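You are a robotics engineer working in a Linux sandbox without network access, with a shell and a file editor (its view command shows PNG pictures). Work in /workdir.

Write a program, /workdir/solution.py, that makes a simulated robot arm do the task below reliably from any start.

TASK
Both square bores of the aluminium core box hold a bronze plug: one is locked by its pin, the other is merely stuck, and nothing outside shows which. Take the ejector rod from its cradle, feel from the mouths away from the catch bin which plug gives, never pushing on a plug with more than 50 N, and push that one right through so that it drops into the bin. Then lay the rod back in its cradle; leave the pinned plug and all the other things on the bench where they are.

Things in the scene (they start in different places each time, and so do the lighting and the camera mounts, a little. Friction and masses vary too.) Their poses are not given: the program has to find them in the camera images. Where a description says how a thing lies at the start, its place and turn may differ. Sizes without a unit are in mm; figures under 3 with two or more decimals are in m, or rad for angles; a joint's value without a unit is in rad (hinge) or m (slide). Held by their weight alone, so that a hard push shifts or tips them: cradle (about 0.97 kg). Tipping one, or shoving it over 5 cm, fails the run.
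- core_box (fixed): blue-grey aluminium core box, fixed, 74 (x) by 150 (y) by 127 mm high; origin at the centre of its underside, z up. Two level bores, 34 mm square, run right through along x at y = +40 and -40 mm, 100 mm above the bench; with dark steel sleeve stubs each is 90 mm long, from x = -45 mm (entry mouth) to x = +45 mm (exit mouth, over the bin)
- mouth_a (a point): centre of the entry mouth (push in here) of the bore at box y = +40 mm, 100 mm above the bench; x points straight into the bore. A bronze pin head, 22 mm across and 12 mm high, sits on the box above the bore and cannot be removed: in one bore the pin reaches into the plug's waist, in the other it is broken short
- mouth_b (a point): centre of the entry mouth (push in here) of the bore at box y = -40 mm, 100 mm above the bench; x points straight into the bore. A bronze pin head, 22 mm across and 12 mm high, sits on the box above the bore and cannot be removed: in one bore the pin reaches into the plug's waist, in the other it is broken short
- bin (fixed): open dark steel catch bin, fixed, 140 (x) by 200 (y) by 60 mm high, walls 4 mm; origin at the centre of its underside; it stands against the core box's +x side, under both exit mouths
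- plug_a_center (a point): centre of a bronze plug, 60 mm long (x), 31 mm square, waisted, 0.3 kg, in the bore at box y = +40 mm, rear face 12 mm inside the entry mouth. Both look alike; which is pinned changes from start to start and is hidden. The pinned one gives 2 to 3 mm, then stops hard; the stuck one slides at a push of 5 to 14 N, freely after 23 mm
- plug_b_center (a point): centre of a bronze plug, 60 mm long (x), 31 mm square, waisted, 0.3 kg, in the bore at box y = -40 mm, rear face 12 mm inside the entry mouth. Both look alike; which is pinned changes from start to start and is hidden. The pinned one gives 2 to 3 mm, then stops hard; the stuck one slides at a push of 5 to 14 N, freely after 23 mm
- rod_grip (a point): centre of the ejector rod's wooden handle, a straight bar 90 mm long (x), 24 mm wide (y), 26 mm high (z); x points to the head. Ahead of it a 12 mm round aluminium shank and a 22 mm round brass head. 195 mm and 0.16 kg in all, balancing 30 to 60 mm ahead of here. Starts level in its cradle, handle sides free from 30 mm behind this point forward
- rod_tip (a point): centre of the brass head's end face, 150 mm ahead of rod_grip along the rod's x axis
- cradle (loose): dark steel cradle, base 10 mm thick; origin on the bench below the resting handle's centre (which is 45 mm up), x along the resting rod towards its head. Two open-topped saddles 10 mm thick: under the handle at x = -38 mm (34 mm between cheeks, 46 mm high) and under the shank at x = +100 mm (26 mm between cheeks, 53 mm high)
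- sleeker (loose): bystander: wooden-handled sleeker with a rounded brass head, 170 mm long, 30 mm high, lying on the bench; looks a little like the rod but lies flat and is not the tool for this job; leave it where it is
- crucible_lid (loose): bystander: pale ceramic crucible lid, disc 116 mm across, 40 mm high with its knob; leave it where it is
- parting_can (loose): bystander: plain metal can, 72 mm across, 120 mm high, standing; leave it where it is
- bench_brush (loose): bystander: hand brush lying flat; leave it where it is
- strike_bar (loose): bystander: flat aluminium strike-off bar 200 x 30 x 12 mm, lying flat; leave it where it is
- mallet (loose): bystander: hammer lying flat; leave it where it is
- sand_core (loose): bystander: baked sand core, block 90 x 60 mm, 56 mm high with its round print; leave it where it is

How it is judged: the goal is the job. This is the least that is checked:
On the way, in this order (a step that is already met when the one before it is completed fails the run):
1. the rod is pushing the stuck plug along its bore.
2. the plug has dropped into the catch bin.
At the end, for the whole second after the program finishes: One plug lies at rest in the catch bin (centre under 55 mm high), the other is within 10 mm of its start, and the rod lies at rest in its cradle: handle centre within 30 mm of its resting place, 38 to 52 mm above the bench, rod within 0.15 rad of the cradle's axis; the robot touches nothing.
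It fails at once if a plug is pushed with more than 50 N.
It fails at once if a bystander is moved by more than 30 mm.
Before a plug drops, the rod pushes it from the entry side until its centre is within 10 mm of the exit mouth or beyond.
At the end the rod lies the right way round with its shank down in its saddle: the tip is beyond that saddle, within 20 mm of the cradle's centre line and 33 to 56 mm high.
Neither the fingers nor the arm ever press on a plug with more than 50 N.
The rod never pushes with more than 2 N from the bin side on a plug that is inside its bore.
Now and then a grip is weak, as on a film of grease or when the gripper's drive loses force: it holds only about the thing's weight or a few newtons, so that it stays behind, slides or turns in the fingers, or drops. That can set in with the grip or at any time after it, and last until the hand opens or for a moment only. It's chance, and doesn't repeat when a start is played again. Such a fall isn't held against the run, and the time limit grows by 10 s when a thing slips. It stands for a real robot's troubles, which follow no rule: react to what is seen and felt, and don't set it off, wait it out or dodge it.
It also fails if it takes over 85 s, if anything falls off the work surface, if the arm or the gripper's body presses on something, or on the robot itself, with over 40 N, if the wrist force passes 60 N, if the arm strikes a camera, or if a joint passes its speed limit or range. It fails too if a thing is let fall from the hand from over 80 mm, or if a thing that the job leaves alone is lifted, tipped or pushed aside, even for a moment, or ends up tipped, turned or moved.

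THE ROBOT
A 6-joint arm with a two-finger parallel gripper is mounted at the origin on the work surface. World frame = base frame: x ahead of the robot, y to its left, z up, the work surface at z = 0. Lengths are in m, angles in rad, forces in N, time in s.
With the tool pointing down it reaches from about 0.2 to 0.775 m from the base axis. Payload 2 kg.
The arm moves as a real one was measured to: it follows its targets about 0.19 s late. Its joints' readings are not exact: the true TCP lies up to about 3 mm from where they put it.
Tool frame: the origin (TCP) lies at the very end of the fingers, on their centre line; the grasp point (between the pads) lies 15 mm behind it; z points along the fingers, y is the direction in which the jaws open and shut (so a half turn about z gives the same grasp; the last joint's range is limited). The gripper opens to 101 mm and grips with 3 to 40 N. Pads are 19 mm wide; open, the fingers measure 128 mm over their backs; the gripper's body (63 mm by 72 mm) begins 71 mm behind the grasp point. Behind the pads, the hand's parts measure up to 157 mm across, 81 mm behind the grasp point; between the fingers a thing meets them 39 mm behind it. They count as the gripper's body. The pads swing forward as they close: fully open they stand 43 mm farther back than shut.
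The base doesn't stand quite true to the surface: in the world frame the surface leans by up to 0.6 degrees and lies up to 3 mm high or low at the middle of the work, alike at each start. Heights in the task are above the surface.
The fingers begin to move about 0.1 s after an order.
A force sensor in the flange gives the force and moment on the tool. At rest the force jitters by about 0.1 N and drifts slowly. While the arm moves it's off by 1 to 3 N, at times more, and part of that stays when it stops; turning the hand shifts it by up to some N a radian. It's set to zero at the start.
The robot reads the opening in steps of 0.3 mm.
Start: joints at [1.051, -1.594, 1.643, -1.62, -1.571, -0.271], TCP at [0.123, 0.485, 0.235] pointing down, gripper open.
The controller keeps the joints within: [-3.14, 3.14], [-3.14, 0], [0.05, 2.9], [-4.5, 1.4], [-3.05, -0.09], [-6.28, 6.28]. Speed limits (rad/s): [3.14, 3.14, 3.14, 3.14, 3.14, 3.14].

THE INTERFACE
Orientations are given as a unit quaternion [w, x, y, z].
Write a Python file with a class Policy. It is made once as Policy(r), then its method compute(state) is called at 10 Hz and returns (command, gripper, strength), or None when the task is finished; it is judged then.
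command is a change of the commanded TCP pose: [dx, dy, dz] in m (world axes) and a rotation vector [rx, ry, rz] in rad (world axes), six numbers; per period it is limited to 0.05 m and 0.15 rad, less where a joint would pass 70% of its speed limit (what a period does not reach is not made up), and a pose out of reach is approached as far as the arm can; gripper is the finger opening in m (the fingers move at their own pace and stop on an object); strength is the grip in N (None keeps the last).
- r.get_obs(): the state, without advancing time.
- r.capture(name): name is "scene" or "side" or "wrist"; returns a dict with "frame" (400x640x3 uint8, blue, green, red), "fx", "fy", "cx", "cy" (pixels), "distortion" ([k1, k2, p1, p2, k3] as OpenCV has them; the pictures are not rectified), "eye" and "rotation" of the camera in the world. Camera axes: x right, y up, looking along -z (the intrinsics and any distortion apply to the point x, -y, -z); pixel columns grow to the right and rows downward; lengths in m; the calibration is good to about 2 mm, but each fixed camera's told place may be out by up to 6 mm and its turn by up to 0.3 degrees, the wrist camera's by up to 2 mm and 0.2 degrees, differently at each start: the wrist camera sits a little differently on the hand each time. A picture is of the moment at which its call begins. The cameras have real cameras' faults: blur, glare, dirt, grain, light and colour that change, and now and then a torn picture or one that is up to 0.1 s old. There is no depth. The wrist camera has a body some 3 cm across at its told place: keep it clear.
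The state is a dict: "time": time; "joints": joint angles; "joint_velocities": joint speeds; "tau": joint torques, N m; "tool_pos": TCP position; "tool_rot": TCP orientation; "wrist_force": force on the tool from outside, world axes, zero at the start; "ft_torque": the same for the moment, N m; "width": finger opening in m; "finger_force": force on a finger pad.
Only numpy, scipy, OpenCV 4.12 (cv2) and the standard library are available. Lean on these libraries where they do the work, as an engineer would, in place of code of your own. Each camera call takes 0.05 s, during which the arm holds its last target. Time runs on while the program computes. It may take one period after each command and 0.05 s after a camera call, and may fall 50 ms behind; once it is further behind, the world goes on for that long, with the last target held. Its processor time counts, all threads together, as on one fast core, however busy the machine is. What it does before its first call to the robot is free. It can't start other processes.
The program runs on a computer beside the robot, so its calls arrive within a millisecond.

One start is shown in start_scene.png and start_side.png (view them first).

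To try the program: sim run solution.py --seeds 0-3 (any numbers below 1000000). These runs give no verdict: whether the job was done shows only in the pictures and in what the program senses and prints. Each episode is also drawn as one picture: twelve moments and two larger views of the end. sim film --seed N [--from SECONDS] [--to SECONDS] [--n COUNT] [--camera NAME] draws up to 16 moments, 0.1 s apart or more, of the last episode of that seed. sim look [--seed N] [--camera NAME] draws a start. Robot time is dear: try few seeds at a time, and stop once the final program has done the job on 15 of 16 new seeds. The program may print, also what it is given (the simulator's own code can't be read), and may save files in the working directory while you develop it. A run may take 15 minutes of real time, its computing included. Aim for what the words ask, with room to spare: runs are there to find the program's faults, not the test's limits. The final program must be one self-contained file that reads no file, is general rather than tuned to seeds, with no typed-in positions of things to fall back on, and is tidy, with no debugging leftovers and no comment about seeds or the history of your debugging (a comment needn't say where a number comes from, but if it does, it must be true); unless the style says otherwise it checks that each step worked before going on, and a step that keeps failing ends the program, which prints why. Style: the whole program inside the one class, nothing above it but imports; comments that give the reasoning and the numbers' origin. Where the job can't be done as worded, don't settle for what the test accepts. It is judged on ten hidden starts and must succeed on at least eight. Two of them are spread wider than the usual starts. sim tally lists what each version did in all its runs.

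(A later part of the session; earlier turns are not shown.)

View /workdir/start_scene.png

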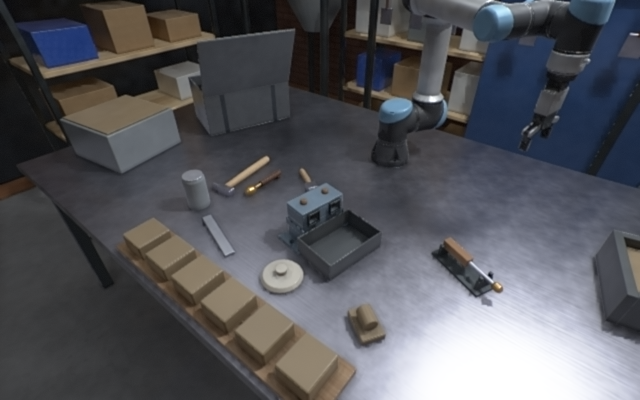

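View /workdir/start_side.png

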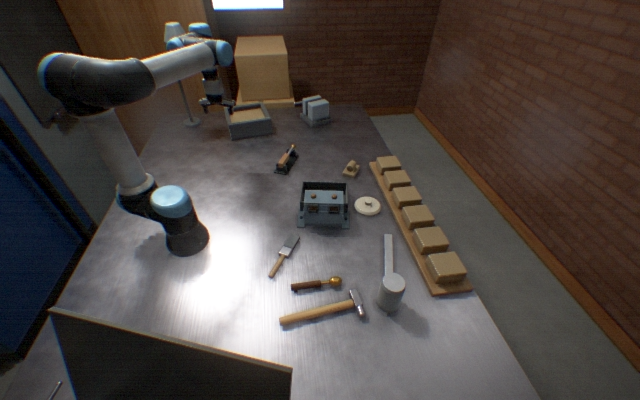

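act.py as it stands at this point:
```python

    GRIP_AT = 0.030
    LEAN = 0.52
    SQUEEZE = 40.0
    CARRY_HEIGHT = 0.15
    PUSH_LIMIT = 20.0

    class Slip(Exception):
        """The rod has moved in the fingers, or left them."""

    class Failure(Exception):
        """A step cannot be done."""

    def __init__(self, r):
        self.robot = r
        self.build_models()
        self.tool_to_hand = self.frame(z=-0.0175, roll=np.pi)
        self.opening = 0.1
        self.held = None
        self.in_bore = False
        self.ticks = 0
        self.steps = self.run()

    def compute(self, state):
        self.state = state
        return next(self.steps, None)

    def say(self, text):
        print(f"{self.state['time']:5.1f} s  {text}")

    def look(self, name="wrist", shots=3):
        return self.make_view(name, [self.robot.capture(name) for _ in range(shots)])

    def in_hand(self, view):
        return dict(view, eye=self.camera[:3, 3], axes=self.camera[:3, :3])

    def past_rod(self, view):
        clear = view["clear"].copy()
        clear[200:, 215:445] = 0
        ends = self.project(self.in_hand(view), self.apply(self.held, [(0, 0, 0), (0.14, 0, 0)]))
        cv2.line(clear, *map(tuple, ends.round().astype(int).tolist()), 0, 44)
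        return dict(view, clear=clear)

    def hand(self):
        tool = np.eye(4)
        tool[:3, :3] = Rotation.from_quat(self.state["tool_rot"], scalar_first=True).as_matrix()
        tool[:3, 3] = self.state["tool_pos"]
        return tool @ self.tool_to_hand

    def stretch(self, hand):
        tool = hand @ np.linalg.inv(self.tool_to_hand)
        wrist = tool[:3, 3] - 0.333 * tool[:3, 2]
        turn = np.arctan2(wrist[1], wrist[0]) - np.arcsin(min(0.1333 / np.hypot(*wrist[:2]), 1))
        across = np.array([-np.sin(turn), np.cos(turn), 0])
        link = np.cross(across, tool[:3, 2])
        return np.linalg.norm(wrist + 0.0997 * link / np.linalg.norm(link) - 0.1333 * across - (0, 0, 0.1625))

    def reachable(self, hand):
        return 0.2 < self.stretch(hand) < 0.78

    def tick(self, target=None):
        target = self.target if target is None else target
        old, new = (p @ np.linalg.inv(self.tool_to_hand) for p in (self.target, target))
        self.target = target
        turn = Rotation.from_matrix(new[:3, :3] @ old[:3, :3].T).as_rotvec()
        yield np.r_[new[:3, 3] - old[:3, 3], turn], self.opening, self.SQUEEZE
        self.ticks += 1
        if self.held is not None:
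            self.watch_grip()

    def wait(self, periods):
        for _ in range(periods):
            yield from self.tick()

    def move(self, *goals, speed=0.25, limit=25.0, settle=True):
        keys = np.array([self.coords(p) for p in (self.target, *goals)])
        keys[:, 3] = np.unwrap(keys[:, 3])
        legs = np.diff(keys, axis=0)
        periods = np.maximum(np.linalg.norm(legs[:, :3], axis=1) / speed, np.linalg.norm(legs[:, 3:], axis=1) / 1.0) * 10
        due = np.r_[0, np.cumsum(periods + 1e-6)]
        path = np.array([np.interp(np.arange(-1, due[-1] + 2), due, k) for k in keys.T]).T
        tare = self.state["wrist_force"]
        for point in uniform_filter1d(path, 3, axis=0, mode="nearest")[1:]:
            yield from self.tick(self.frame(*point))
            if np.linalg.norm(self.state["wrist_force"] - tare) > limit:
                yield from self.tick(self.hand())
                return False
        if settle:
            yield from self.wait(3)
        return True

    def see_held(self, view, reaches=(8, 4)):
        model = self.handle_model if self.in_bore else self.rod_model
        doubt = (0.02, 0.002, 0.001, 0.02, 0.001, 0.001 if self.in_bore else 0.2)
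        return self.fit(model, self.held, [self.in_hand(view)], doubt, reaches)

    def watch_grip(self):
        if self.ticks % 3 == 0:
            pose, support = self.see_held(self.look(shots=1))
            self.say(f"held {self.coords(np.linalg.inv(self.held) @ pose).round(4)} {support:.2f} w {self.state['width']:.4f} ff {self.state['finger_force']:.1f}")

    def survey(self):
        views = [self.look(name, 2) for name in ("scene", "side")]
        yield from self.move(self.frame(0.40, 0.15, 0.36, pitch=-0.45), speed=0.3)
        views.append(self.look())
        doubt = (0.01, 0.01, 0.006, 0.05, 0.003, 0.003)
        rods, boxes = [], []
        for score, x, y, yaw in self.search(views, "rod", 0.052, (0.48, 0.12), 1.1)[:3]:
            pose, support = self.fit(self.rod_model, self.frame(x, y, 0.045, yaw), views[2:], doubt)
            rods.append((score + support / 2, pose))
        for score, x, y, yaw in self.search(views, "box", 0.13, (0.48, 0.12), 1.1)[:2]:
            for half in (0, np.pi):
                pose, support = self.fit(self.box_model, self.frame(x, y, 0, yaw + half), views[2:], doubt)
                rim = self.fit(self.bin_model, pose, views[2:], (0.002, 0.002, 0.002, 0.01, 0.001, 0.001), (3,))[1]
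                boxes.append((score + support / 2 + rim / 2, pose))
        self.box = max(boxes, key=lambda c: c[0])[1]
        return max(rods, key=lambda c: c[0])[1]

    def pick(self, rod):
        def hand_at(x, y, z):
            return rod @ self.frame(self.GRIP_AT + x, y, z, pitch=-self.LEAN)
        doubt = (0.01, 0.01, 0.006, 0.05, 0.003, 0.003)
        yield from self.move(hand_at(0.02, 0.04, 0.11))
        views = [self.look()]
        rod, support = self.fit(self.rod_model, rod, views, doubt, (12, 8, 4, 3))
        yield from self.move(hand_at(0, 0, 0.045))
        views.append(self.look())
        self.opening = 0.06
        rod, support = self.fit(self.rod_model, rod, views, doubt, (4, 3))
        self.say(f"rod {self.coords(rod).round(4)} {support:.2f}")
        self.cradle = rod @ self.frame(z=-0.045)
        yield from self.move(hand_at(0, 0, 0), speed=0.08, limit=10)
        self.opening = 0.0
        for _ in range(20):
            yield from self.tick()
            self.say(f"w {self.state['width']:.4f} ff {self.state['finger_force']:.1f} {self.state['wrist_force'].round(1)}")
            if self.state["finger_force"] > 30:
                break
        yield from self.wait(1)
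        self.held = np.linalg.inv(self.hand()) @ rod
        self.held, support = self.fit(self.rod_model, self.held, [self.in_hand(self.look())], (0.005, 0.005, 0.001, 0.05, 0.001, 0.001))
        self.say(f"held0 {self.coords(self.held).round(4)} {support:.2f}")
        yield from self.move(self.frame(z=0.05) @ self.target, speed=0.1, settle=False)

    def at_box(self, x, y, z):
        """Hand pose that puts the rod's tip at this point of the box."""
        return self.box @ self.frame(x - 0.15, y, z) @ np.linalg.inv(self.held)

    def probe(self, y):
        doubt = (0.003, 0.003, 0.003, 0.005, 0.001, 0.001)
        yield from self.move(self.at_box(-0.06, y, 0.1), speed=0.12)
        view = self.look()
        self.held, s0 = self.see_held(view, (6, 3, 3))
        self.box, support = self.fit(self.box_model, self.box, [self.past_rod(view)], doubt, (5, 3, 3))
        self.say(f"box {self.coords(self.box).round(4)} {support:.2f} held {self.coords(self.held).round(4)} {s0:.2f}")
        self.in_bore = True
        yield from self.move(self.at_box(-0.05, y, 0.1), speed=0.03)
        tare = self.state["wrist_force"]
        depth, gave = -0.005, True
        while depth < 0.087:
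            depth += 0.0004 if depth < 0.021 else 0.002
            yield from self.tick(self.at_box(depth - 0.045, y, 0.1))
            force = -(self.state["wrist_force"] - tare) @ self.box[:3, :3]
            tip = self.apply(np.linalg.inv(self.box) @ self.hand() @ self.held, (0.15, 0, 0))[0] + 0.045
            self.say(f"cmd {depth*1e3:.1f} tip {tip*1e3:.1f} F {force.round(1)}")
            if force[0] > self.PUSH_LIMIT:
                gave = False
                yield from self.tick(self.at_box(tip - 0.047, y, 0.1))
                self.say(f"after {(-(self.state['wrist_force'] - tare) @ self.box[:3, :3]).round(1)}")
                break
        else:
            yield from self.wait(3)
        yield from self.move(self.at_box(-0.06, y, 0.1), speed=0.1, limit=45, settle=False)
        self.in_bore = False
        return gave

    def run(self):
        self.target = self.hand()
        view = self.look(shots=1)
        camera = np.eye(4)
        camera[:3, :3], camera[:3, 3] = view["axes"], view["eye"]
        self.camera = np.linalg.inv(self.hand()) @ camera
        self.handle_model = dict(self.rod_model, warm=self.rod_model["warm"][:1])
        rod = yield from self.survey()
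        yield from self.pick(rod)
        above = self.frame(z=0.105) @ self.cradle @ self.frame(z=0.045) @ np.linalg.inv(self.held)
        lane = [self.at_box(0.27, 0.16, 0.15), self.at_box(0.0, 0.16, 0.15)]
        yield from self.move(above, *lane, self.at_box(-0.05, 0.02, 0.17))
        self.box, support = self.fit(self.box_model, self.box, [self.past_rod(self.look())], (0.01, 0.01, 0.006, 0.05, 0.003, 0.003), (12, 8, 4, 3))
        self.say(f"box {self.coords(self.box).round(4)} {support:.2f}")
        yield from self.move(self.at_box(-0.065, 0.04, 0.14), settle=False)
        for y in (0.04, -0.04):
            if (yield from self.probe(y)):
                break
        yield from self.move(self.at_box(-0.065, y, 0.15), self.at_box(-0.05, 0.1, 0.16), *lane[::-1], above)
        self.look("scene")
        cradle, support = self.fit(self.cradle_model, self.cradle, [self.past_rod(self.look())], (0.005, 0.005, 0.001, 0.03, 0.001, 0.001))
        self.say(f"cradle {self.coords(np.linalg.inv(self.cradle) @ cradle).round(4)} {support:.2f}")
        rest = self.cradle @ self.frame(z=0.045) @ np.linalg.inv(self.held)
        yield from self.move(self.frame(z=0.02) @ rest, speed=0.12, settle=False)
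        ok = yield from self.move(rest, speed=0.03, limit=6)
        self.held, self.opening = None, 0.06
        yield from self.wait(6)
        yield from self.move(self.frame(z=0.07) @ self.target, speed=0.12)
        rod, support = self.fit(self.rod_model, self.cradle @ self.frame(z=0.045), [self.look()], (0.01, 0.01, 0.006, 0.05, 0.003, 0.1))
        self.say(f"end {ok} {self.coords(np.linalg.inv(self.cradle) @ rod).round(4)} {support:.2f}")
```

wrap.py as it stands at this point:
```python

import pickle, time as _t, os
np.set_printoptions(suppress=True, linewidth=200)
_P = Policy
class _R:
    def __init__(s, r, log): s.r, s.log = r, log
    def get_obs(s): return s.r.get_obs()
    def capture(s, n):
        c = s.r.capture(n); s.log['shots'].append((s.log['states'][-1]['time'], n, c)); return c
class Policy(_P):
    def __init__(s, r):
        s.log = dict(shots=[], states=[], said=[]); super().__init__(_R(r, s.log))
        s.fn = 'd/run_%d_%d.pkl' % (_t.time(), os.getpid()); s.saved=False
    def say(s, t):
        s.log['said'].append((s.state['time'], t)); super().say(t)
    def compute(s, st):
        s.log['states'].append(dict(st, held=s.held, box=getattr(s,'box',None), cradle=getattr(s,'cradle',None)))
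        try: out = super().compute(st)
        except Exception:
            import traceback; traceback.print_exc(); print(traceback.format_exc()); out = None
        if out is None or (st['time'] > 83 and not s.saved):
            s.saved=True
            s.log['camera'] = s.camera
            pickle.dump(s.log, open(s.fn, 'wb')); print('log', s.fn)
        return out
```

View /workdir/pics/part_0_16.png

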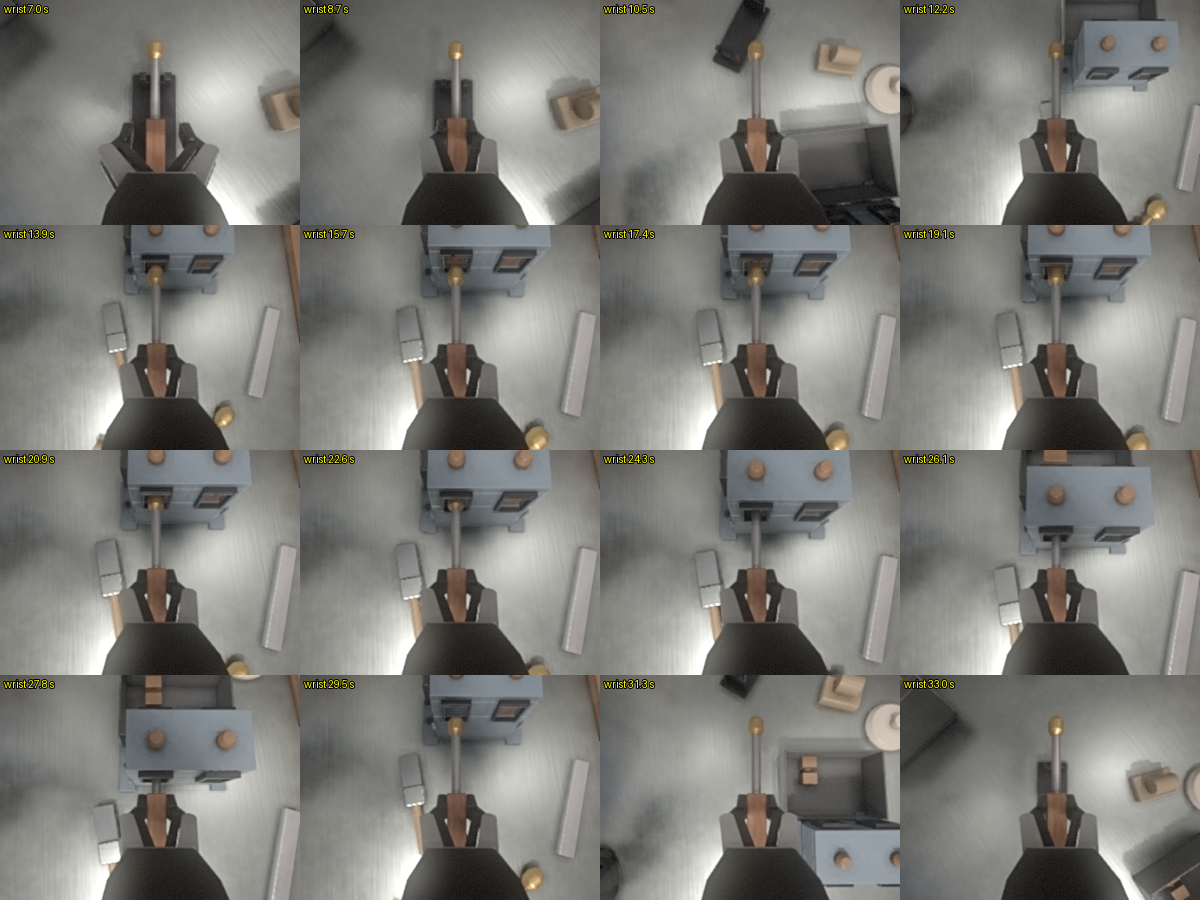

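```bash
cd /workdir; cat > act.py <<'E'

    GRIP_AT = 0.030
    LEAN = 0.52
    SQUEEZE = 40.0
    PUSH_LIMIT = 20.0
    BORES = (0.04, -0.04)
    ROUGH = (0.01, 0.01, 0.006, 0.05, 0.003, 0.003)
    LOOSE = (0.01, 0.01, 0.015, 0.05, 0.003, 0.15)

    class Slip(Exception):
        """The rod has moved in the fingers, or left them."""

    class Failure(Exception):
        """A step cannot be done."""

    def __init__(self, r):
        self.robot = r
        self.build_models()
        self.handle_model = dict(self.rod_model, warm=self.rod_model["warm"][:1])
        self.tool_to_hand = self.frame(z=-0.0175, roll=np.pi)
        self.opening = 0.1
        self.held = None
        self.cradle = None
        self.watching = False
        self.in_bore = False
        self.roll = 0.0
        self.ticks = 0
        self.bores = list(self.BORES)
        self.pushed = False
        self.probes = 0
        self.steps = self.run()

    def compute(self, state):
        self.state = state
        return next(self.steps, None)

    def say(self, text):
        print(f"{self.state['time']:5.1f} s  {text}")

    def dbg(self, *a):
        pass

    def look(self, name="wrist", shots=3):
        return self.make_view(name, [self.robot.capture(name) for _ in range(shots)])

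    def in_hand(self, view):
        clear = view["clear"].copy()
        clear[255:] = 0
        return dict(view, eye=self.camera[:3, 3], axes=self.camera[:3, :3], clear=clear)

    def past_rod(self, view):
        clear = view["clear"].copy()
        clear[200:, 215:445] = 0
        ends = self.project(self.in_hand(view), self.apply(self.held, [(0, 0, 0), (0.14, 0, 0)]))
        cv2.line(clear, *map(tuple, ends.round().astype(int).tolist()), 0, 44)
        return dict(view, clear=clear)

    def hand(self):
        tool = np.eye(4)
        tool[:3, :3] = Rotation.from_quat(self.state["tool_rot"], scalar_first=True).as_matrix()
        tool[:3, 3] = self.state["tool_pos"]
        return tool @ self.tool_to_hand

    def overreach(self, hands):
        worst = 0.0
        for hand in hands:
            tool = hand @ np.linalg.inv(self.tool_to_hand)
            wrist = tool[:3, 3] - 0.333 * tool[:3, 2]
            turn = np.arctan2(wrist[1], wrist[0]) - np.arcsin(min(0.1333 / np.hypot(*wrist[:2]), 1))
            across = np.array([-np.sin(turn), np.cos(turn), 0])
            link = np.cross(across, tool[:3, 2])
            span = np.linalg.norm(wrist + 0.0997 * link / np.linalg.norm(link) - 0.1333 * across - (0, 0, 0.1625))
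            worst = max(worst, 0.2 - span, span - 0.77)
        return worst

    def tick(self, target=None):
        target = self.target if target is None else target
        old, new = (p @ np.linalg.inv(self.tool_to_hand) for p in (self.target, target))
        self.target = target
        turn = Rotation.from_matrix(new[:3, :3] @ old[:3, :3].T).as_rotvec()
        yield np.r_[new[:3, 3] - old[:3, 3], turn], self.opening, self.SQUEEZE
        self.ticks += 1
        if self.held is not None:
            self.watch_grip()

    def wait(self, periods):
        for _ in range(periods):
            yield from self.tick()

    def move(self, *goals, speed=0.25, limit=25.0, settle=True):
        keys = np.array([self.coords(p) for p in (self.target, *goals)])
        keys[:, 3] = np.unwrap(keys[:, 3])
        legs = np.diff(keys, axis=0)
        periods = np.maximum(np.linalg.norm(legs[:, :3], axis=1) / speed, np.linalg.norm(legs[:, 3:], axis=1) / 1.0) * 10
        due = np.r_[0, np.cumsum(periods + 1e-6)]
        path = np.array([np.interp(np.arange(-1, due[-1] + 2), due, k) for k in keys.T]).T
        tare = self.state["wrist_force"]
        path = uniform_filter1d(path, 3, axis=0, mode="nearest")[1:]
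        for point in [*path, *[path[-1]] * (3 if settle else 0)]:
            yield from self.tick(self.frame(*point))
            if np.linalg.norm(self.state["wrist_force"] - tare) > limit:
                self.dbg("blocked", (self.state["wrist_force"] - tare).round(1))
                yield from self.tick(self.hand())
                return False
        if settle and np.linalg.norm(self.hand()[:3, 3] - self.target[:3, 3]) > 0.002:
            self.dbg("short", self.hand()[:3, 3] - self.target[:3, 3])
            yield from self.wait(3)
            goal, self.target = self.target, self.hand()
            yield from self.move(goal, speed=0.05, limit=limit, settle=False)
            yield from self.wait(3)
        return True

    def travel(self, *goals, **how):
        if not (yield from self.move(*goals, **how)):
            raise self.Failure("the hand met something on its way")

    # ---- grip

    def see_held(self, view, guess=None, reaches=(16, 5)):
        model = self.handle_model if self.in_bore else self.rod_model
        doubt = (0.02, 0.002, 0.001, 0.02, 0.001, 0.001 if self.in_bore else 0.2)
        return self.fit(model, self.held if guess is None else guess, [self.in_hand(view)], doubt, reaches)

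    def find_held(self, view):
        turns = (0,) if self.in_bore else (0, 0.25, 0.5, 0.8, -0.25)
        guesses = [self.frame(pitch=turn) @ self.held @ self.frame(slide) for turn in turns for slide in (0, -0.02, 0.02)]
        return max((self.see_held(view, guess) for guess in guesses), key=lambda found: found[1])

    def shift(self, pose):
        """Slide and turn of the rod in the pads."""
        slide = np.linalg.inv(pose)[0, 3] - np.linalg.inv(self.held)[0, 3]
        return slide, self.coords(np.linalg.inv(self.held) @ pose)[5]

    def has_moved(self, pose):
        slide, turn = self.shift(pose)
        return abs(slide) > 0.004 or abs(turn) > 0.15

    def watch_grip(self):
        if self.state["width"] < 0.008:
            raise self.Slip("the rod has left the fingers")
        if not self.watching:
            return
        if self.state["width"] < 0.019:
            raise self.Slip("the handle has slid out of the pads")
        if self.ticks % 3 == 0:
            pose, support = self.see_held(self.look(shots=1))
            self.dbg("held", np.round(self.shift(pose), 4), round(support, 2), self.state["width"], round(self.state["finger_force"], 1))
            if self.has_moved(pose) or support < 0.6:
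                pose, support = self.find_held(self.look(shots=1))
                self.dbg("again", np.round(self.shift(pose), 4), round(support, 2))
                if self.has_moved(pose) and support > 0.5:
                    raise self.Slip("the rod has slid %.3f m and turned %.2f rad in the fingers" % self.shift(pose))

    # ---- steps

    def survey(self):
        views = [self.look(name, 2) for name in ("scene", "side")]
        yield from self.travel(self.frame(0.40, 0.15, 0.36, pitch=-0.45), speed=0.3)
        views.append(self.look())
        rods, boxes = [], []
        for score, x, y, yaw in self.search(views, "rod", 0.052, (0.48, 0.12), 1.1)[:3]:
            pose, support = self.fit(self.rod_model, self.frame(x, y, 0.045, yaw), views[2:], self.ROUGH)
            rods.append((score + support / 2, pose))
        for score, x, y, yaw in self.search(views, "box", 0.13, (0.48, 0.12), 1.1)[:2]:
            for half in (0, np.pi):
                pose, support = self.fit(self.box_model, self.frame(x, y, 0, yaw + half), views[2:], self.ROUGH)
                rim = self.fit(self.bin_model, pose, views[2:], (0.002, 0.002, 0.002, 0.01, 0.001, 0.001), (3,))[1]
                boxes.append((score + support / 2 + rim / 2, pose))
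        self.dbg("survey", np.round([r[0] for r in rods], 2), np.round([b[0] for b in boxes], 2))
        self.box = max(boxes, key=lambda c: c[0])[1]
        return max(rods, key=lambda c: c[0])[1]

    def find_rod(self, last):
        """Look for a rod that is not where it should be, around where it was last."""
        self.opening = 0.1
        yield from self.wait(3)
        yaw = self.coords(self.target)[3]
        centre = self.apply(last, (0.04, 0, 0))
        options = [self.frame(*centre[:2], 0.24, yaw) @ self.frame(-back, pitch=-lean) for lean, back in ((0.45, 0.05), (0.25, 0.02), (0.0, 0.0))]
        over = min(options, key=lambda hand: self.overreach([hand]))
        yield from self.travel(self.frame(z=0.06) @ self.target, over)
        views = [self.look(), self.look("scene", 2)]
        guesses = [last]
        for height in (0.02, 0.05):
            guesses += [self.frame(x, y, height - 0.007, yaw) for _, x, y, yaw in self.search(views, "rod", height, centre, 0.7)[:3]]
        found = [self.fit(self.rod_model, guess, views[:1], self.LOOSE, (12, 8, 4, 3)) for guess in guesses]
        self.dbg("find", [(self.coords(p).round(3), round(s, 2)) for p, s in found])
        rod, support = max(found, key=lambda f: f[1])
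        if support < 0.55:
            raise self.Failure("the rod is nowhere to be seen")
        return rod

    def pick(self, rod):
        def hand_at(x, y, z, lean):
            x0, y0, z0, yaw, _, pitch = self.coords(rod @ self.frame(self.GRIP_AT))
            return self.frame(x0, y0, max(z0, floor + 0.022), yaw) @ self.frame(x, y, z, pitch=pitch - lean)

        first = self.cradle is None
        floor = self.box[2, 3]
        doubt = self.ROUGH if first else self.LOOSE
        self.opening = 0.1
        self.lean = min(np.linspace(self.LEAN, 0, 7), key=lambda lean: self.overreach([hand_at(0, 0, z, lean) for z in (0, 0.11)]))
        yield from self.travel(hand_at(0.02, 0.04, 0.11, self.lean))
        views = [self.look()]
        rod, _ = self.fit(self.rod_model, rod, views, doubt, (12, 8, 4, 3))
        yield from self.travel(hand_at(0, 0, 0.05, self.lean))
        views.append(self.look())
        rod, support = self.fit(self.rod_model, rod, views, doubt, (5, 3, 3))
        self.dbg("rod", self.coords(rod).round(4), round(support, 2), "lean", self.lean)
        if support < 0.45:
            return False
        if first:
            self.cradle = rod @ self.frame(z=-0.045)
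        self.opening = 0.05
        yield from self.wait(2)
        if not (yield from self.move(hand_at(0, 0, 0, self.lean), speed=0.07, limit=8)):
            return False
        self.opening = 0.0
        yield from self.wait(8)
        self.dbg("grip", self.state["width"], self.state["finger_force"])
        if not 0.02 < self.state["width"] < 0.029:
            return False
        self.held, support = self.fit(self.rod_model, np.linalg.inv(self.hand()) @ rod, [self.in_hand(self.look(shots=2))],
                                      (0.005, 0.005, 0.001, 0.05, 0.001, 0.001))
        self.dbg("held0", self.coords(self.held).round(4), round(support, 2))
        return True

    def lift(self):
        self.watching = True
        tip = self.tip()
        if abs(tip[0]) < 0.05 and abs(tip[1]) < 0.06 and abs(tip[2] - 0.1) < 0.02:
            self.in_bore = True
            yield from self.withdraw()
        yield from self.travel(self.frame(z=0.035) @ self.target, speed=0.08)
        pose, support = self.see_held(self.look(shots=2))
        self.dbg("lifted", np.round(self.shift(pose), 4), round(support, 2))
        if self.has_moved(pose):
            raise self.Slip("the rod has slid %.3f m and turned %.2f rad on being lifted" % self.shift(pose))
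        self.held = pose

    def tip(self):
        return self.apply(np.linalg.inv(self.box) @ self.hand() @ self.held, (0.15, 0, 0))

    def at_box(self, x, y, z):
        """Hand pose that puts the rod's tip at this point of the box."""
        return self.box @ self.frame(x - 0.15, y, z, roll=self.roll) @ np.linalg.inv(self.held)

    def at_cradle(self, height=0.0, droop=0.0):
        x, y, z = np.linalg.inv(self.held)[:3, 3]
        lever = 0.1 - np.clip(x, -0.015, 0.075) + 0.025 * np.sin(droop) ** 2
        return self.cradle @ self.frame(0.1 - lever * np.cos(droop), y, 0.045 + z + lever * np.sin(droop) + height, pitch=-self.cradle_lean)

    def route(self):
        lane = [self.box @ self.frame(x - 0.12, y, 0.155, roll=roll, pitch=-self.lean)
                for x, y, roll in ((0.24, 0.16, 0), (-0.02, 0.16, self.roll), (-0.075, 0.11, self.roll))]
        return [self.at_cradle(0.11), *lane]

    def join(self, route):
        """The rest of a route from where the hand is."""
        here = self.target[:3, 3]
        stops = np.array([p[:3, 3] for p in route])
        gaps = np.linalg.norm(stops[:, :2] - here[:2], axis=1)
        detour = gaps[:-1] + gaps[1:] - np.linalg.norm(np.diff(stops[:, :2], axis=0), axis=1)
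        first = 0 if gaps[0] + 1e-3 < gaps[1:].min() and gaps[0] < 0.03 else np.argmin(detour) + 1
        return [self.frame(z=max(0.155 + self.box[2, 3] - here[2], 0)) @ self.target, *route[first:]]

    def withdraw(self):
        back = self.box[:3, 0] * (-0.065 - self.tip()[0])
        goal = self.frame(*back) @ self.hand()
        yield from self.travel(goal, speed=0.1, limit=40, settle=False)
        self.in_bore = False

    def go_to_box(self):
        def overreach(roll):
            self.roll = roll
            return self.overreach([self.at_box(-0.07, y, z) for y in self.BORES for z in (0.1, 0.16)])
        self.roll = min(sorted(np.linspace(-0.6, 0.6, 13), key=abs), key=overreach)
        self.dbg("roll", self.roll, self.coords(self.box).round(3))
        yield from self.travel(*self.join([*self.route(), self.at_box(-0.06, 0.03, 0.17)]))
        box, support = self.fit(self.box_model, self.box, [self.past_rod(self.look())], self.ROUGH, (12, 8, 4, 3))
        self.dbg("box", self.coords(np.linalg.inv(self.box) @ box).round(4), round(support, 2))
        if support < 0.35:
            raise self.Failure("the core box is not where the survey put it")
        self.box = box

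    def probe(self, y):
        self.probes += 1
        yield from self.travel(self.at_box(-0.063, y, 0.1), speed=0.12)
        view = self.look()
        held, support = self.see_held(view, reaches=(6, 3, 3))
        self.dbg("pre", np.round(self.shift(held), 4), round(support, 2))
        if support > 0.5:
            self.held = held
        box, support = self.fit(self.box_model, self.box, [self.past_rod(view)], (0.003, 0.003, 0.003, 0.005, 0.001, 0.001), (5, 3, 3))
        self.dbg("box2", self.coords(np.linalg.inv(self.box) @ box).round(4), round(support, 2))
        if support > 0.35:
            self.box = box
        self.in_bore = True
        yield from self.travel(self.at_box(-0.049, y, 0.1), speed=0.03)
        tare = self.state["wrist_force"]
        depth, force, trace = -0.004, 0.0, []
        while depth < 0.088 and force < self.PUSH_LIMIT:
            depth += 0.0005 if depth < 0.021 else 0.002
            yield from self.tick(self.at_box(depth - 0.045, y, 0.1))
            force = (tare - self.state["wrist_force"]) @ self.box[:3, 0]
            trace.append((round(depth * 1e3, 1), round(self.tip()[0] * 1e3 + 45, 1), round(force, 1)))
        if force < self.PUSH_LIMIT:
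            yield from self.wait(3)
        reached = self.tip()[0] + 0.045
        self.dbg("trace", " ".join("%.1f/%.1f/%.1f" % t for t in trace if t[2] > 2))
        return reached

    def eject(self):
        while not self.pushed:
            if self.probes >= 6:
                raise self.Failure("neither plug gives")
            y = self.bores[0]
            reached = yield from self.probe(y)
            self.pushed = reached > 0.08
            self.say(f"bore at y = {y * 1000:+.0f} mm: the rod went {reached * 1000:.0f} mm in")
            if 0.007 < reached < 0.022:
                self.bores.reverse()
            yield from self.withdraw()

    def plug_in_bin(self):
        view = self.past_rod(self.look(shots=2))
        x, y = np.meshgrid(np.arange(0.043, 0.172, 0.002), np.arange(-0.094, 0.095, 0.002))
        pixels = self.project(view, self.apply(self.box, np.dstack([x, y, np.full(x.shape, 0.035)])))
        warm = np.log(np.maximum(self.sample(view["colour"], pixels), 1)) @ self.WARMTH
        seen = self.sample(view["clear"], pixels) > 0
        area = 4 * np.sum(seen & (warm > np.median(warm[seen]) + 0.2))
        self.dbg("bin", area, round(seen.mean(), 2), np.percentile(warm[seen] - np.median(warm[seen]), [90, 95, 98]).round(2))
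        return area > 400

    def put_back(self):
        self.watching = False
        if self.in_bore:
            yield from self.withdraw()
        route = self.route()[::-1]
        if np.linalg.norm((self.target - route[-1])[:2, 3]) < 0.05:
            yield from self.travel(self.frame(z=min(self.target[2, 3] - route[-1][2, 3], 0)) @ route[-1])
        else:
            yield from self.travel(*self.join([self.at_box(-0.065, -0.06, 0.155), *route]))
        view = self.look(shots=2)
        held, support = self.see_held(view)
        if support < 0.6 or self.has_moved(held):
            held, support = self.find_held(view)
        if support > 0.45:
            self.held = held
        cradle, seen = self.fit(self.cradle_model, self.cradle, [self.past_rod(view)], (0.01, 0.01, 0.001, 0.05, 0.001, 0.001))
        self.dbg("cradle", self.coords(np.linalg.inv(self.cradle) @ cradle).round(4), round(seen, 2), "held", self.coords(self.held).round(4), round(support, 2))
        if seen > 0.6:
            self.cradle = cradle
        droop = max(self.coords(self.held)[5] - self.cradle_lean, 0)
        yield from self.travel(self.at_cradle(0.02, droop), speed=0.12, settle=False)
        yield from self.move(*[self.at_cradle(0, d) for d in np.linspace(droop, 0, 4)], speed=0.04, limit=10)
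        self.held, self.opening = None, 0.05
        yield from self.wait(5)
        yield from self.travel(self.frame(z=0.03) @ self.target, speed=0.1, settle=False)
        self.opening = 0.1
        yield from self.travel(self.frame(z=0.04) @ self.target, speed=0.12)
        rest = self.cradle @ self.frame(z=0.045)
        rod, support = self.fit(self.rod_model, rest, [self.look()], self.LOOSE, (16, 8, 4, 3))
        off = self.coords(np.linalg.inv(rest) @ rod)
        self.dbg("rest", off.round(4), round(support, 2))
        if support < 0.6:
            return (yield from self.find_rod(rest)), False
        return rod, bool(np.all(abs(off) < (0.015, 0.008, 0.008, 0.1, 0.1, 0.1)))

    def run(self):
        self.target = self.hand()
        view = self.look(shots=1)
        camera = np.eye(4)
        camera[:3, :3], camera[:3, 3] = view["axes"], view["eye"]
        self.camera = np.linalg.inv(self.hand()) @ camera
        try:
            rod = yield from self.survey()
            for attempt in range(5):
                if not (yield from self.pick(rod)):
                    self.say("the rod was not gripped")
                    rod = yield from self.find_rod(rod)
                    continue
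                if attempt == 0 or not hasattr(self, "cradle_lean"):
                    self.cradle_lean = self.lean
                try:
                    try:
                        yield from self.lift()
                        if not self.pushed:
                            yield from self.go_to_box()
                            yield from self.eject()
                            self.watching = False
                            yield from self.travel(*self.join([self.at_box(-0.065, -0.06, 0.155), *self.route()[:0:-1]]))
                            self.say(f"plug in bin: {self.plug_in_bin()}")
                    except self.Slip as slip:
                        self.say(f"SLIP {slip}")
                    rod, resting = yield from self.put_back()
                    if resting and self.pushed:
                        self.say("done")
                        return
                except self.Slip as slip:
                    self.say(f"DROP {slip}")
                    last, self.held, self.in_bore = self.hand() @ self.held, None, False
                    rod = yield from self.find_rod(last)
            raise self.Failure("five grips were not enough")
        except self.Failure as failure:
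            self.say(f"giving up: {failure}")
E
python3 - <<'E'
s=open('wrap.py').read()
s=s.replace("n, c)); return c","n, dict(c, frame=None) if False else dict(c))); return c")
s=s.replace("pickle.dump(s.log, open(s.fn, 'wb'))","L=dict(s.log); L['shots']=[(t,n,dict(c,frame=cv2.imencode('.jpg',c['frame'],[cv2.IMWRITE_JPEG_QUALITY,97,cv2.IMWRITE_JPEG_SAMPLING_FACTOR,cv2.IMWRITE_JPEG_SAMPLING_FACTOR_444])[1])) for t,n,c in L['shots']]; pickle.dump(L, open(s.fn, 'wb'))")
s=s.replace("    def compute(s","""    def dbg(s, *a):
        t=' '.join(map(str,a)); s.log['said'].append((s.state['time'], t))
        if a[0]!='held': print('   %5.1f   %s'%(s.state['time'],t))
    def compute(s""")
s=s.replace("or (st['time'] > 83 and not s.saved)","or (st['time'] > 84 and not s.saved)")
open('wrap.py','w').write(s)
E
cat percep.py act.py wrap.py > dev.py; sim run dev.py --seeds 10-13
```

```text
seed 10: ran (46.63 s, 0.28 s of it while the program computed)
  peaks (forces smoothed over 0.04 s; joint_speed as a share of its limit): {'wrist_N': 22.68, 'joint_speed': 0.65}
  printed:
         2.2   survey [1.3  1.02 0.85] [1.37 1.08 0.72 0.73]
         5.3   rod [ 0.4288  0.268   0.04    0.5584 -0.0002  0.0003] 0.88 lean 0.52
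         7.8   grip 0.02332 36.42045021057129
         7.8   held0 [-0.0255 -0.0003  0.0145 -0.0017 -0.0011  0.5204] 0.84
         9.0   lifted [-0.      0.0002] 0.83
         9.0   roll 0.0 [ 0.544 -0.062 -0.005  1.677  0.    -0.   ]
        13.3   box [ 0.     -0.0048 -0.0012 -0.0068  0.0001 -0.0002] 0.6
        14.7   pre [0.     0.0068] 0.88
        14.7   box2 [ 0.0001 -0.0006 -0.0002  0.0009 -0.     -0.    ] 0.5
        21.1   trace 12.0/10.8/2.4 12.5/11.4/2.4 13.0/11.8/2.7 13.5/12.3/2.3 14.0/12.8/3.5 14.5/13.0/5.7 15.0/13.1/8.2 15.5/13.3/11.4 16.0/13.5/13.6 16.5/13.6/16.1 17.0/13.8/19.5 17.5/13.9/21.6
     21.1 s  bore at y = +40 mm: the rod went 14 mm in
        23.2   pre [-0.0001 -0.0021] 0.86
        23.2   box2 [ 0.0007  0.0002  0.0009 -0.0008  0.     -0.    ] 0.63
        34.6   trace 12.0/10.8/2.6 12.5/11.2/2.9 13.0/11.9/2.3 13.5/12.3/2.2 14.0/12.7/2.5 14.5/13.4/2.4 15.0/13.8/2.5 15.5/14.2/2.7 16.0/14.9/3.0 16.5/15.3/2.8 17.0/15.7/2.8 17.5/16.4/2.7 18.0/16.8/2.9 18.5/17.2/3.0 19.0/17.9/2.7 19.5/18.3/3.0 20.0/18.7/2.7 20.5/19.4/3.3 21.0/19.8/3.0 23.0/20.3/2.9 25.0/22.0/3.1 27.0/23.4/2.4 29.0/25.1/2.9 31.0/27.7/2.6 33.0/29.3/2.7
     34.6 s  bore at y = -40 mm: the rod went 89 mm in
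        39.1   bin 2348 0.37 [0.51 0.53 0.55]
     39.1 s  plug in bin: True
        40.9   cradle [ 0.0017  0.0007  0.      0.0028 -0.     -0.    ] 0.73 held [-0.0255 -0.0002  0.0147 -0.001  -0.0007  0.5233] 0.82
        45.1   rest [-0.0004  0.0003  0.003   0.0012  0.      0.0229] 0.92
     45.1 s  done
    log d/run_1799218778_21485.pkl
seed 11: ran (38.06 s, 0.61 s of it while the program computed)
  peaks (forces smoothed over 0.04 s; joint_speed as a share of its limit): {'wrist_N': 3.53, 'joint_speed': 0.5}
  printed:
         2.2   survey [1.36 0.76 0.78] [1.37 1.02 0.71 0.76]
         5.6   rod [ 0.3647  0.2487  0.041   1.0665 -0.0002  0.0002] 0.88 lean 0.52
         8.0   grip 0.02332 35.922927260398865
         8.0   held0 [-0.0252 -0.0024  0.0142  0.0016  0.0011  0.5205] 0.81
         9.3   lifted [-0.      0.0009] 0.83
         9.3   roll 0.0 [ 0.475 -0.122 -0.006  1.614 -0.    -0.   ]
        13.7   box [ 0.0019 -0.008   0.001  -0.0019 -0.     -0.0002] 0.63
        15.1   pre [0.0001 0.0004] 0.8
        15.1   box2 [ 0.0007 -0.0002 -0.0009  0.0009 -0.     -0.    ] 0.61
        26.6   trace 12.5/11.6/2.3 13.0/11.8/3.7 13.5/12.2/3.7 14.0/12.9/3.6 14.5/13.3/3.5 15.0/13.7/3.5 15.5/14.4/3.5 16.0/14.8/2.9 16.5/15.2/3.2 17.0/15.9/3.6 17.5/16.3/3.5 18.0/16.7/3.6 18.5/17.4/3.4 19.0/17.8/3.1 19.5/18.2/3.0 20.0/18.9/3.5 20.5/19.3/3.5 21.0/19.7/3.2 23.0/20.4/3.6 25.0/21.6/3.6 27.0/23.2/3.9 29.0/25.7/3.7 31.0/27.3/3.8 33.0/29.1/3.5 35.0/31.7/4.1 37.0/33.3/4.2 65.0/61.9/2.2
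     26.6 s  bore at y = +40 mm: the rod went 89 mm in
        30.5   bin 728 0.37 [0.05 0.36 0.39]
     30.5 s  plug in bin: True
        32.3   cradle [ 0.0016  0.0008 -0.     -0.0019  0.      0.    ] 1.0 held [-0.0252 -0.0023  0.0141 -0.0005 -0.0001  0.5242] 0.82
        36.5   rest [-0.0007 -0.      0.0019  0.0021  0.      0.0155] 0.89
     36.5 s  done
    log d/run_1799218778_21487.pkl
seed 12: ran (48.76 s, 0.36 s of it while the program computed)
  peaks (forces smoothed over 0.04 s; joint_speed as a share of its limit): {'wrist_N': 22.39, 'joint_speed': 0.38}
  printed:
         2.2   survey [1.37 0.86 0.7 ] [1.34 1.04 0.75 0.75]
         5.9   rod [ 0.4152  0.4363  0.0435  1.146  -0.0002  0.0002] 0.84 lean 0.52
         8.3   grip 0.023055 36.28359854221344
         8.3   held0 [-0.0253 -0.0018  0.0144  0.002   0.0012  0.5205] 0.8
         9.6   lifted [ 0.     -0.0049] 0.83
         9.6   roll 0.0 [ 0.543 -0.06  -0.003  1.761 -0.    -0.   ]
        14.8   box [ 0.0028 -0.0046  0.0016  0.0011 -0.     -0.0004] 0.58
        16.1   pre [ 0.0001 -0.0027] 0.77
        16.1   box2 [ 0.0009 -0.0005 -0.001  -0.0008  0.0001 -0.    ] 0.7
        22.6   trace 12.0/10.9/2.4 12.5/11.3/2.3 13.0/11.8/2.7 13.5/12.4/2.9 14.0/12.8/2.7 14.5/13.1/4.9 15.0/13.3/7.8 15.5/13.4/9.9 16.0/13.6/12.2 16.5/13.8/15.3 17.0/13.9/17.8 17.5/14.0/20.5
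     22.6 s  bore at y = +40 mm: the rod went 14 mm in
        24.7   pre [ 0.     -0.0005] 0.82
        24.7   box2 [ 0.0005  0.0002  0.0016  0.0015 -0.      0.    ] 0.88
        36.2   trace 12.5/11.5/3.6 13.0/11.8/3.9 13.5/12.2/3.7 14.0/12.9/3.3 14.5/13.3/3.6 15.0/13.7/3.5 15.5/14.4/3.9 16.0/14.8/3.2 16.5/15.2/2.7 17.0/15.9/3.0 17.5/16.3/3.2 18.0/16.7/3.0 18.5/17.4/3.6 19.0/17.8/3.6 19.5/18.2/3.4 20.0/18.9/3.9 20.5/19.3/3.8 21.0/19.7/3.6 23.0/20.5/4.1 25.0/21.6/3.4 27.0/23.2/3.9 29.0/25.7/4.0 31.0/27.3/3.8 33.0/29.1/3.7 35.0/31.7/3.7 37.0/33.3/4.0 41.0/37.9/2.4 65.0/62.0/2.2 71.0/68.0/2.1
     36.2 s  bore at y = -40 mm: the rod went 89 mm in
        40.6   bin 2340 0.37 [0.53 0.6  0.61]
     40.6 s  plug in bin: True
        43.0   cradle [ 0.0015  0.0021  0.     -0.0062 -0.     -0.    ] 0.58 held [-0.0253 -0.0018  0.0144  0.0016  0.001   0.5212] 0.83
        47.2   rest [-0.0005  0.0003  0.0028  0.0047 -0.      0.0152] 0.91
     47.2 s  done
    log d/run_1799218778_21489.pkl
seed 13: ran (37.12 s, 0.32 s of it while the program computed)
  peaks (forces smoothed over 0.04 s; joint_speed as a share of its limit): {'wrist_N': 5.49, 'joint_speed': 0.36}
  printed:
         2.2   survey [1.29 0.97 0.8 ] [1.64 1.16 0.75 0.62]
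         5.4   rod [ 0.4696  0.2874  0.041   1.165  -0.0003  0.0002] 0.78 lean 0.52
         7.8   grip 0.02332 36.16175293922424
         7.8   held0 [-0.0253 -0.003   0.0145  0.0044  0.0026  0.5204] 0.75
         9.1   lifted [-0.     -0.0084] 0.82
         9.1   roll 0.0 [ 0.513 -0.001 -0.002  1.439 -0.    -0.   ]
        13.2   box [ 0.005  -0.0045  0.0001  0.0073 -0.0001 -0.    ] 0.59
        14.6   pre [-0.0003 -0.0173] 0.81
        14.6   box2 [-0.0002  0.0002  0.0002  0.0016 -0.     -0.    ] 0.74
        26.1   trace 12.5/11.6/2.3 13.0/11.8/2.7 13.5/12.3/2.6 14.0/12.9/3.0 14.5/13.3/3.0 15.0/13.8/2.7 15.5/14.4/3.1 16.0/14.8/2.9 16.5/15.3/3.3 17.0/15.9/3.7 17.5/16.3/3.4 18.0/16.8/3.3 18.5/17.4/3.2 19.0/17.8/3.2 19.5/18.3/3.0 20.0/18.9/3.0 20.5/19.3/2.9 21.0/19.8/3.0 23.0/20.5/3.2 25.0/21.6/3.2 27.0/23.3/2.9 29.0/25.8/3.1 31.0/27.3/3.1 33.0/29.2/2.9 35.0/31.7/2.9 37.0/33.3/3.3
     26.1 s  bore at y = +40 mm: the rod went 89 mm in
        30.0   bin 680 0.37 [0.13 0.41 0.54]
     30.0 s  plug in bin: True
        31.5   cradle [ 0.002   0.001   0.0001 -0.0024 -0.     -0.    ] 1.0 held [-0.0252 -0.0029  0.0147  0.0005  0.0005  0.5127] 0.81
        35.7   rest [ 0.0002 -0.0002  0.0006  0.0022 -0.      0.0072] 0.91
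     35.7 s  done
    log d/run_1799218778_21490.pkl
seed 10 drawn, picture: /workdir/pics/film_20_10.png
seed 11 drawn, picture: /workdir/pics/film_20_11.png
seed 12 drawn, picture: /workdir/pics/film_20_12.png
seed 13 drawn, picture: /workdir/pics/film_20_13.png
4 run
```

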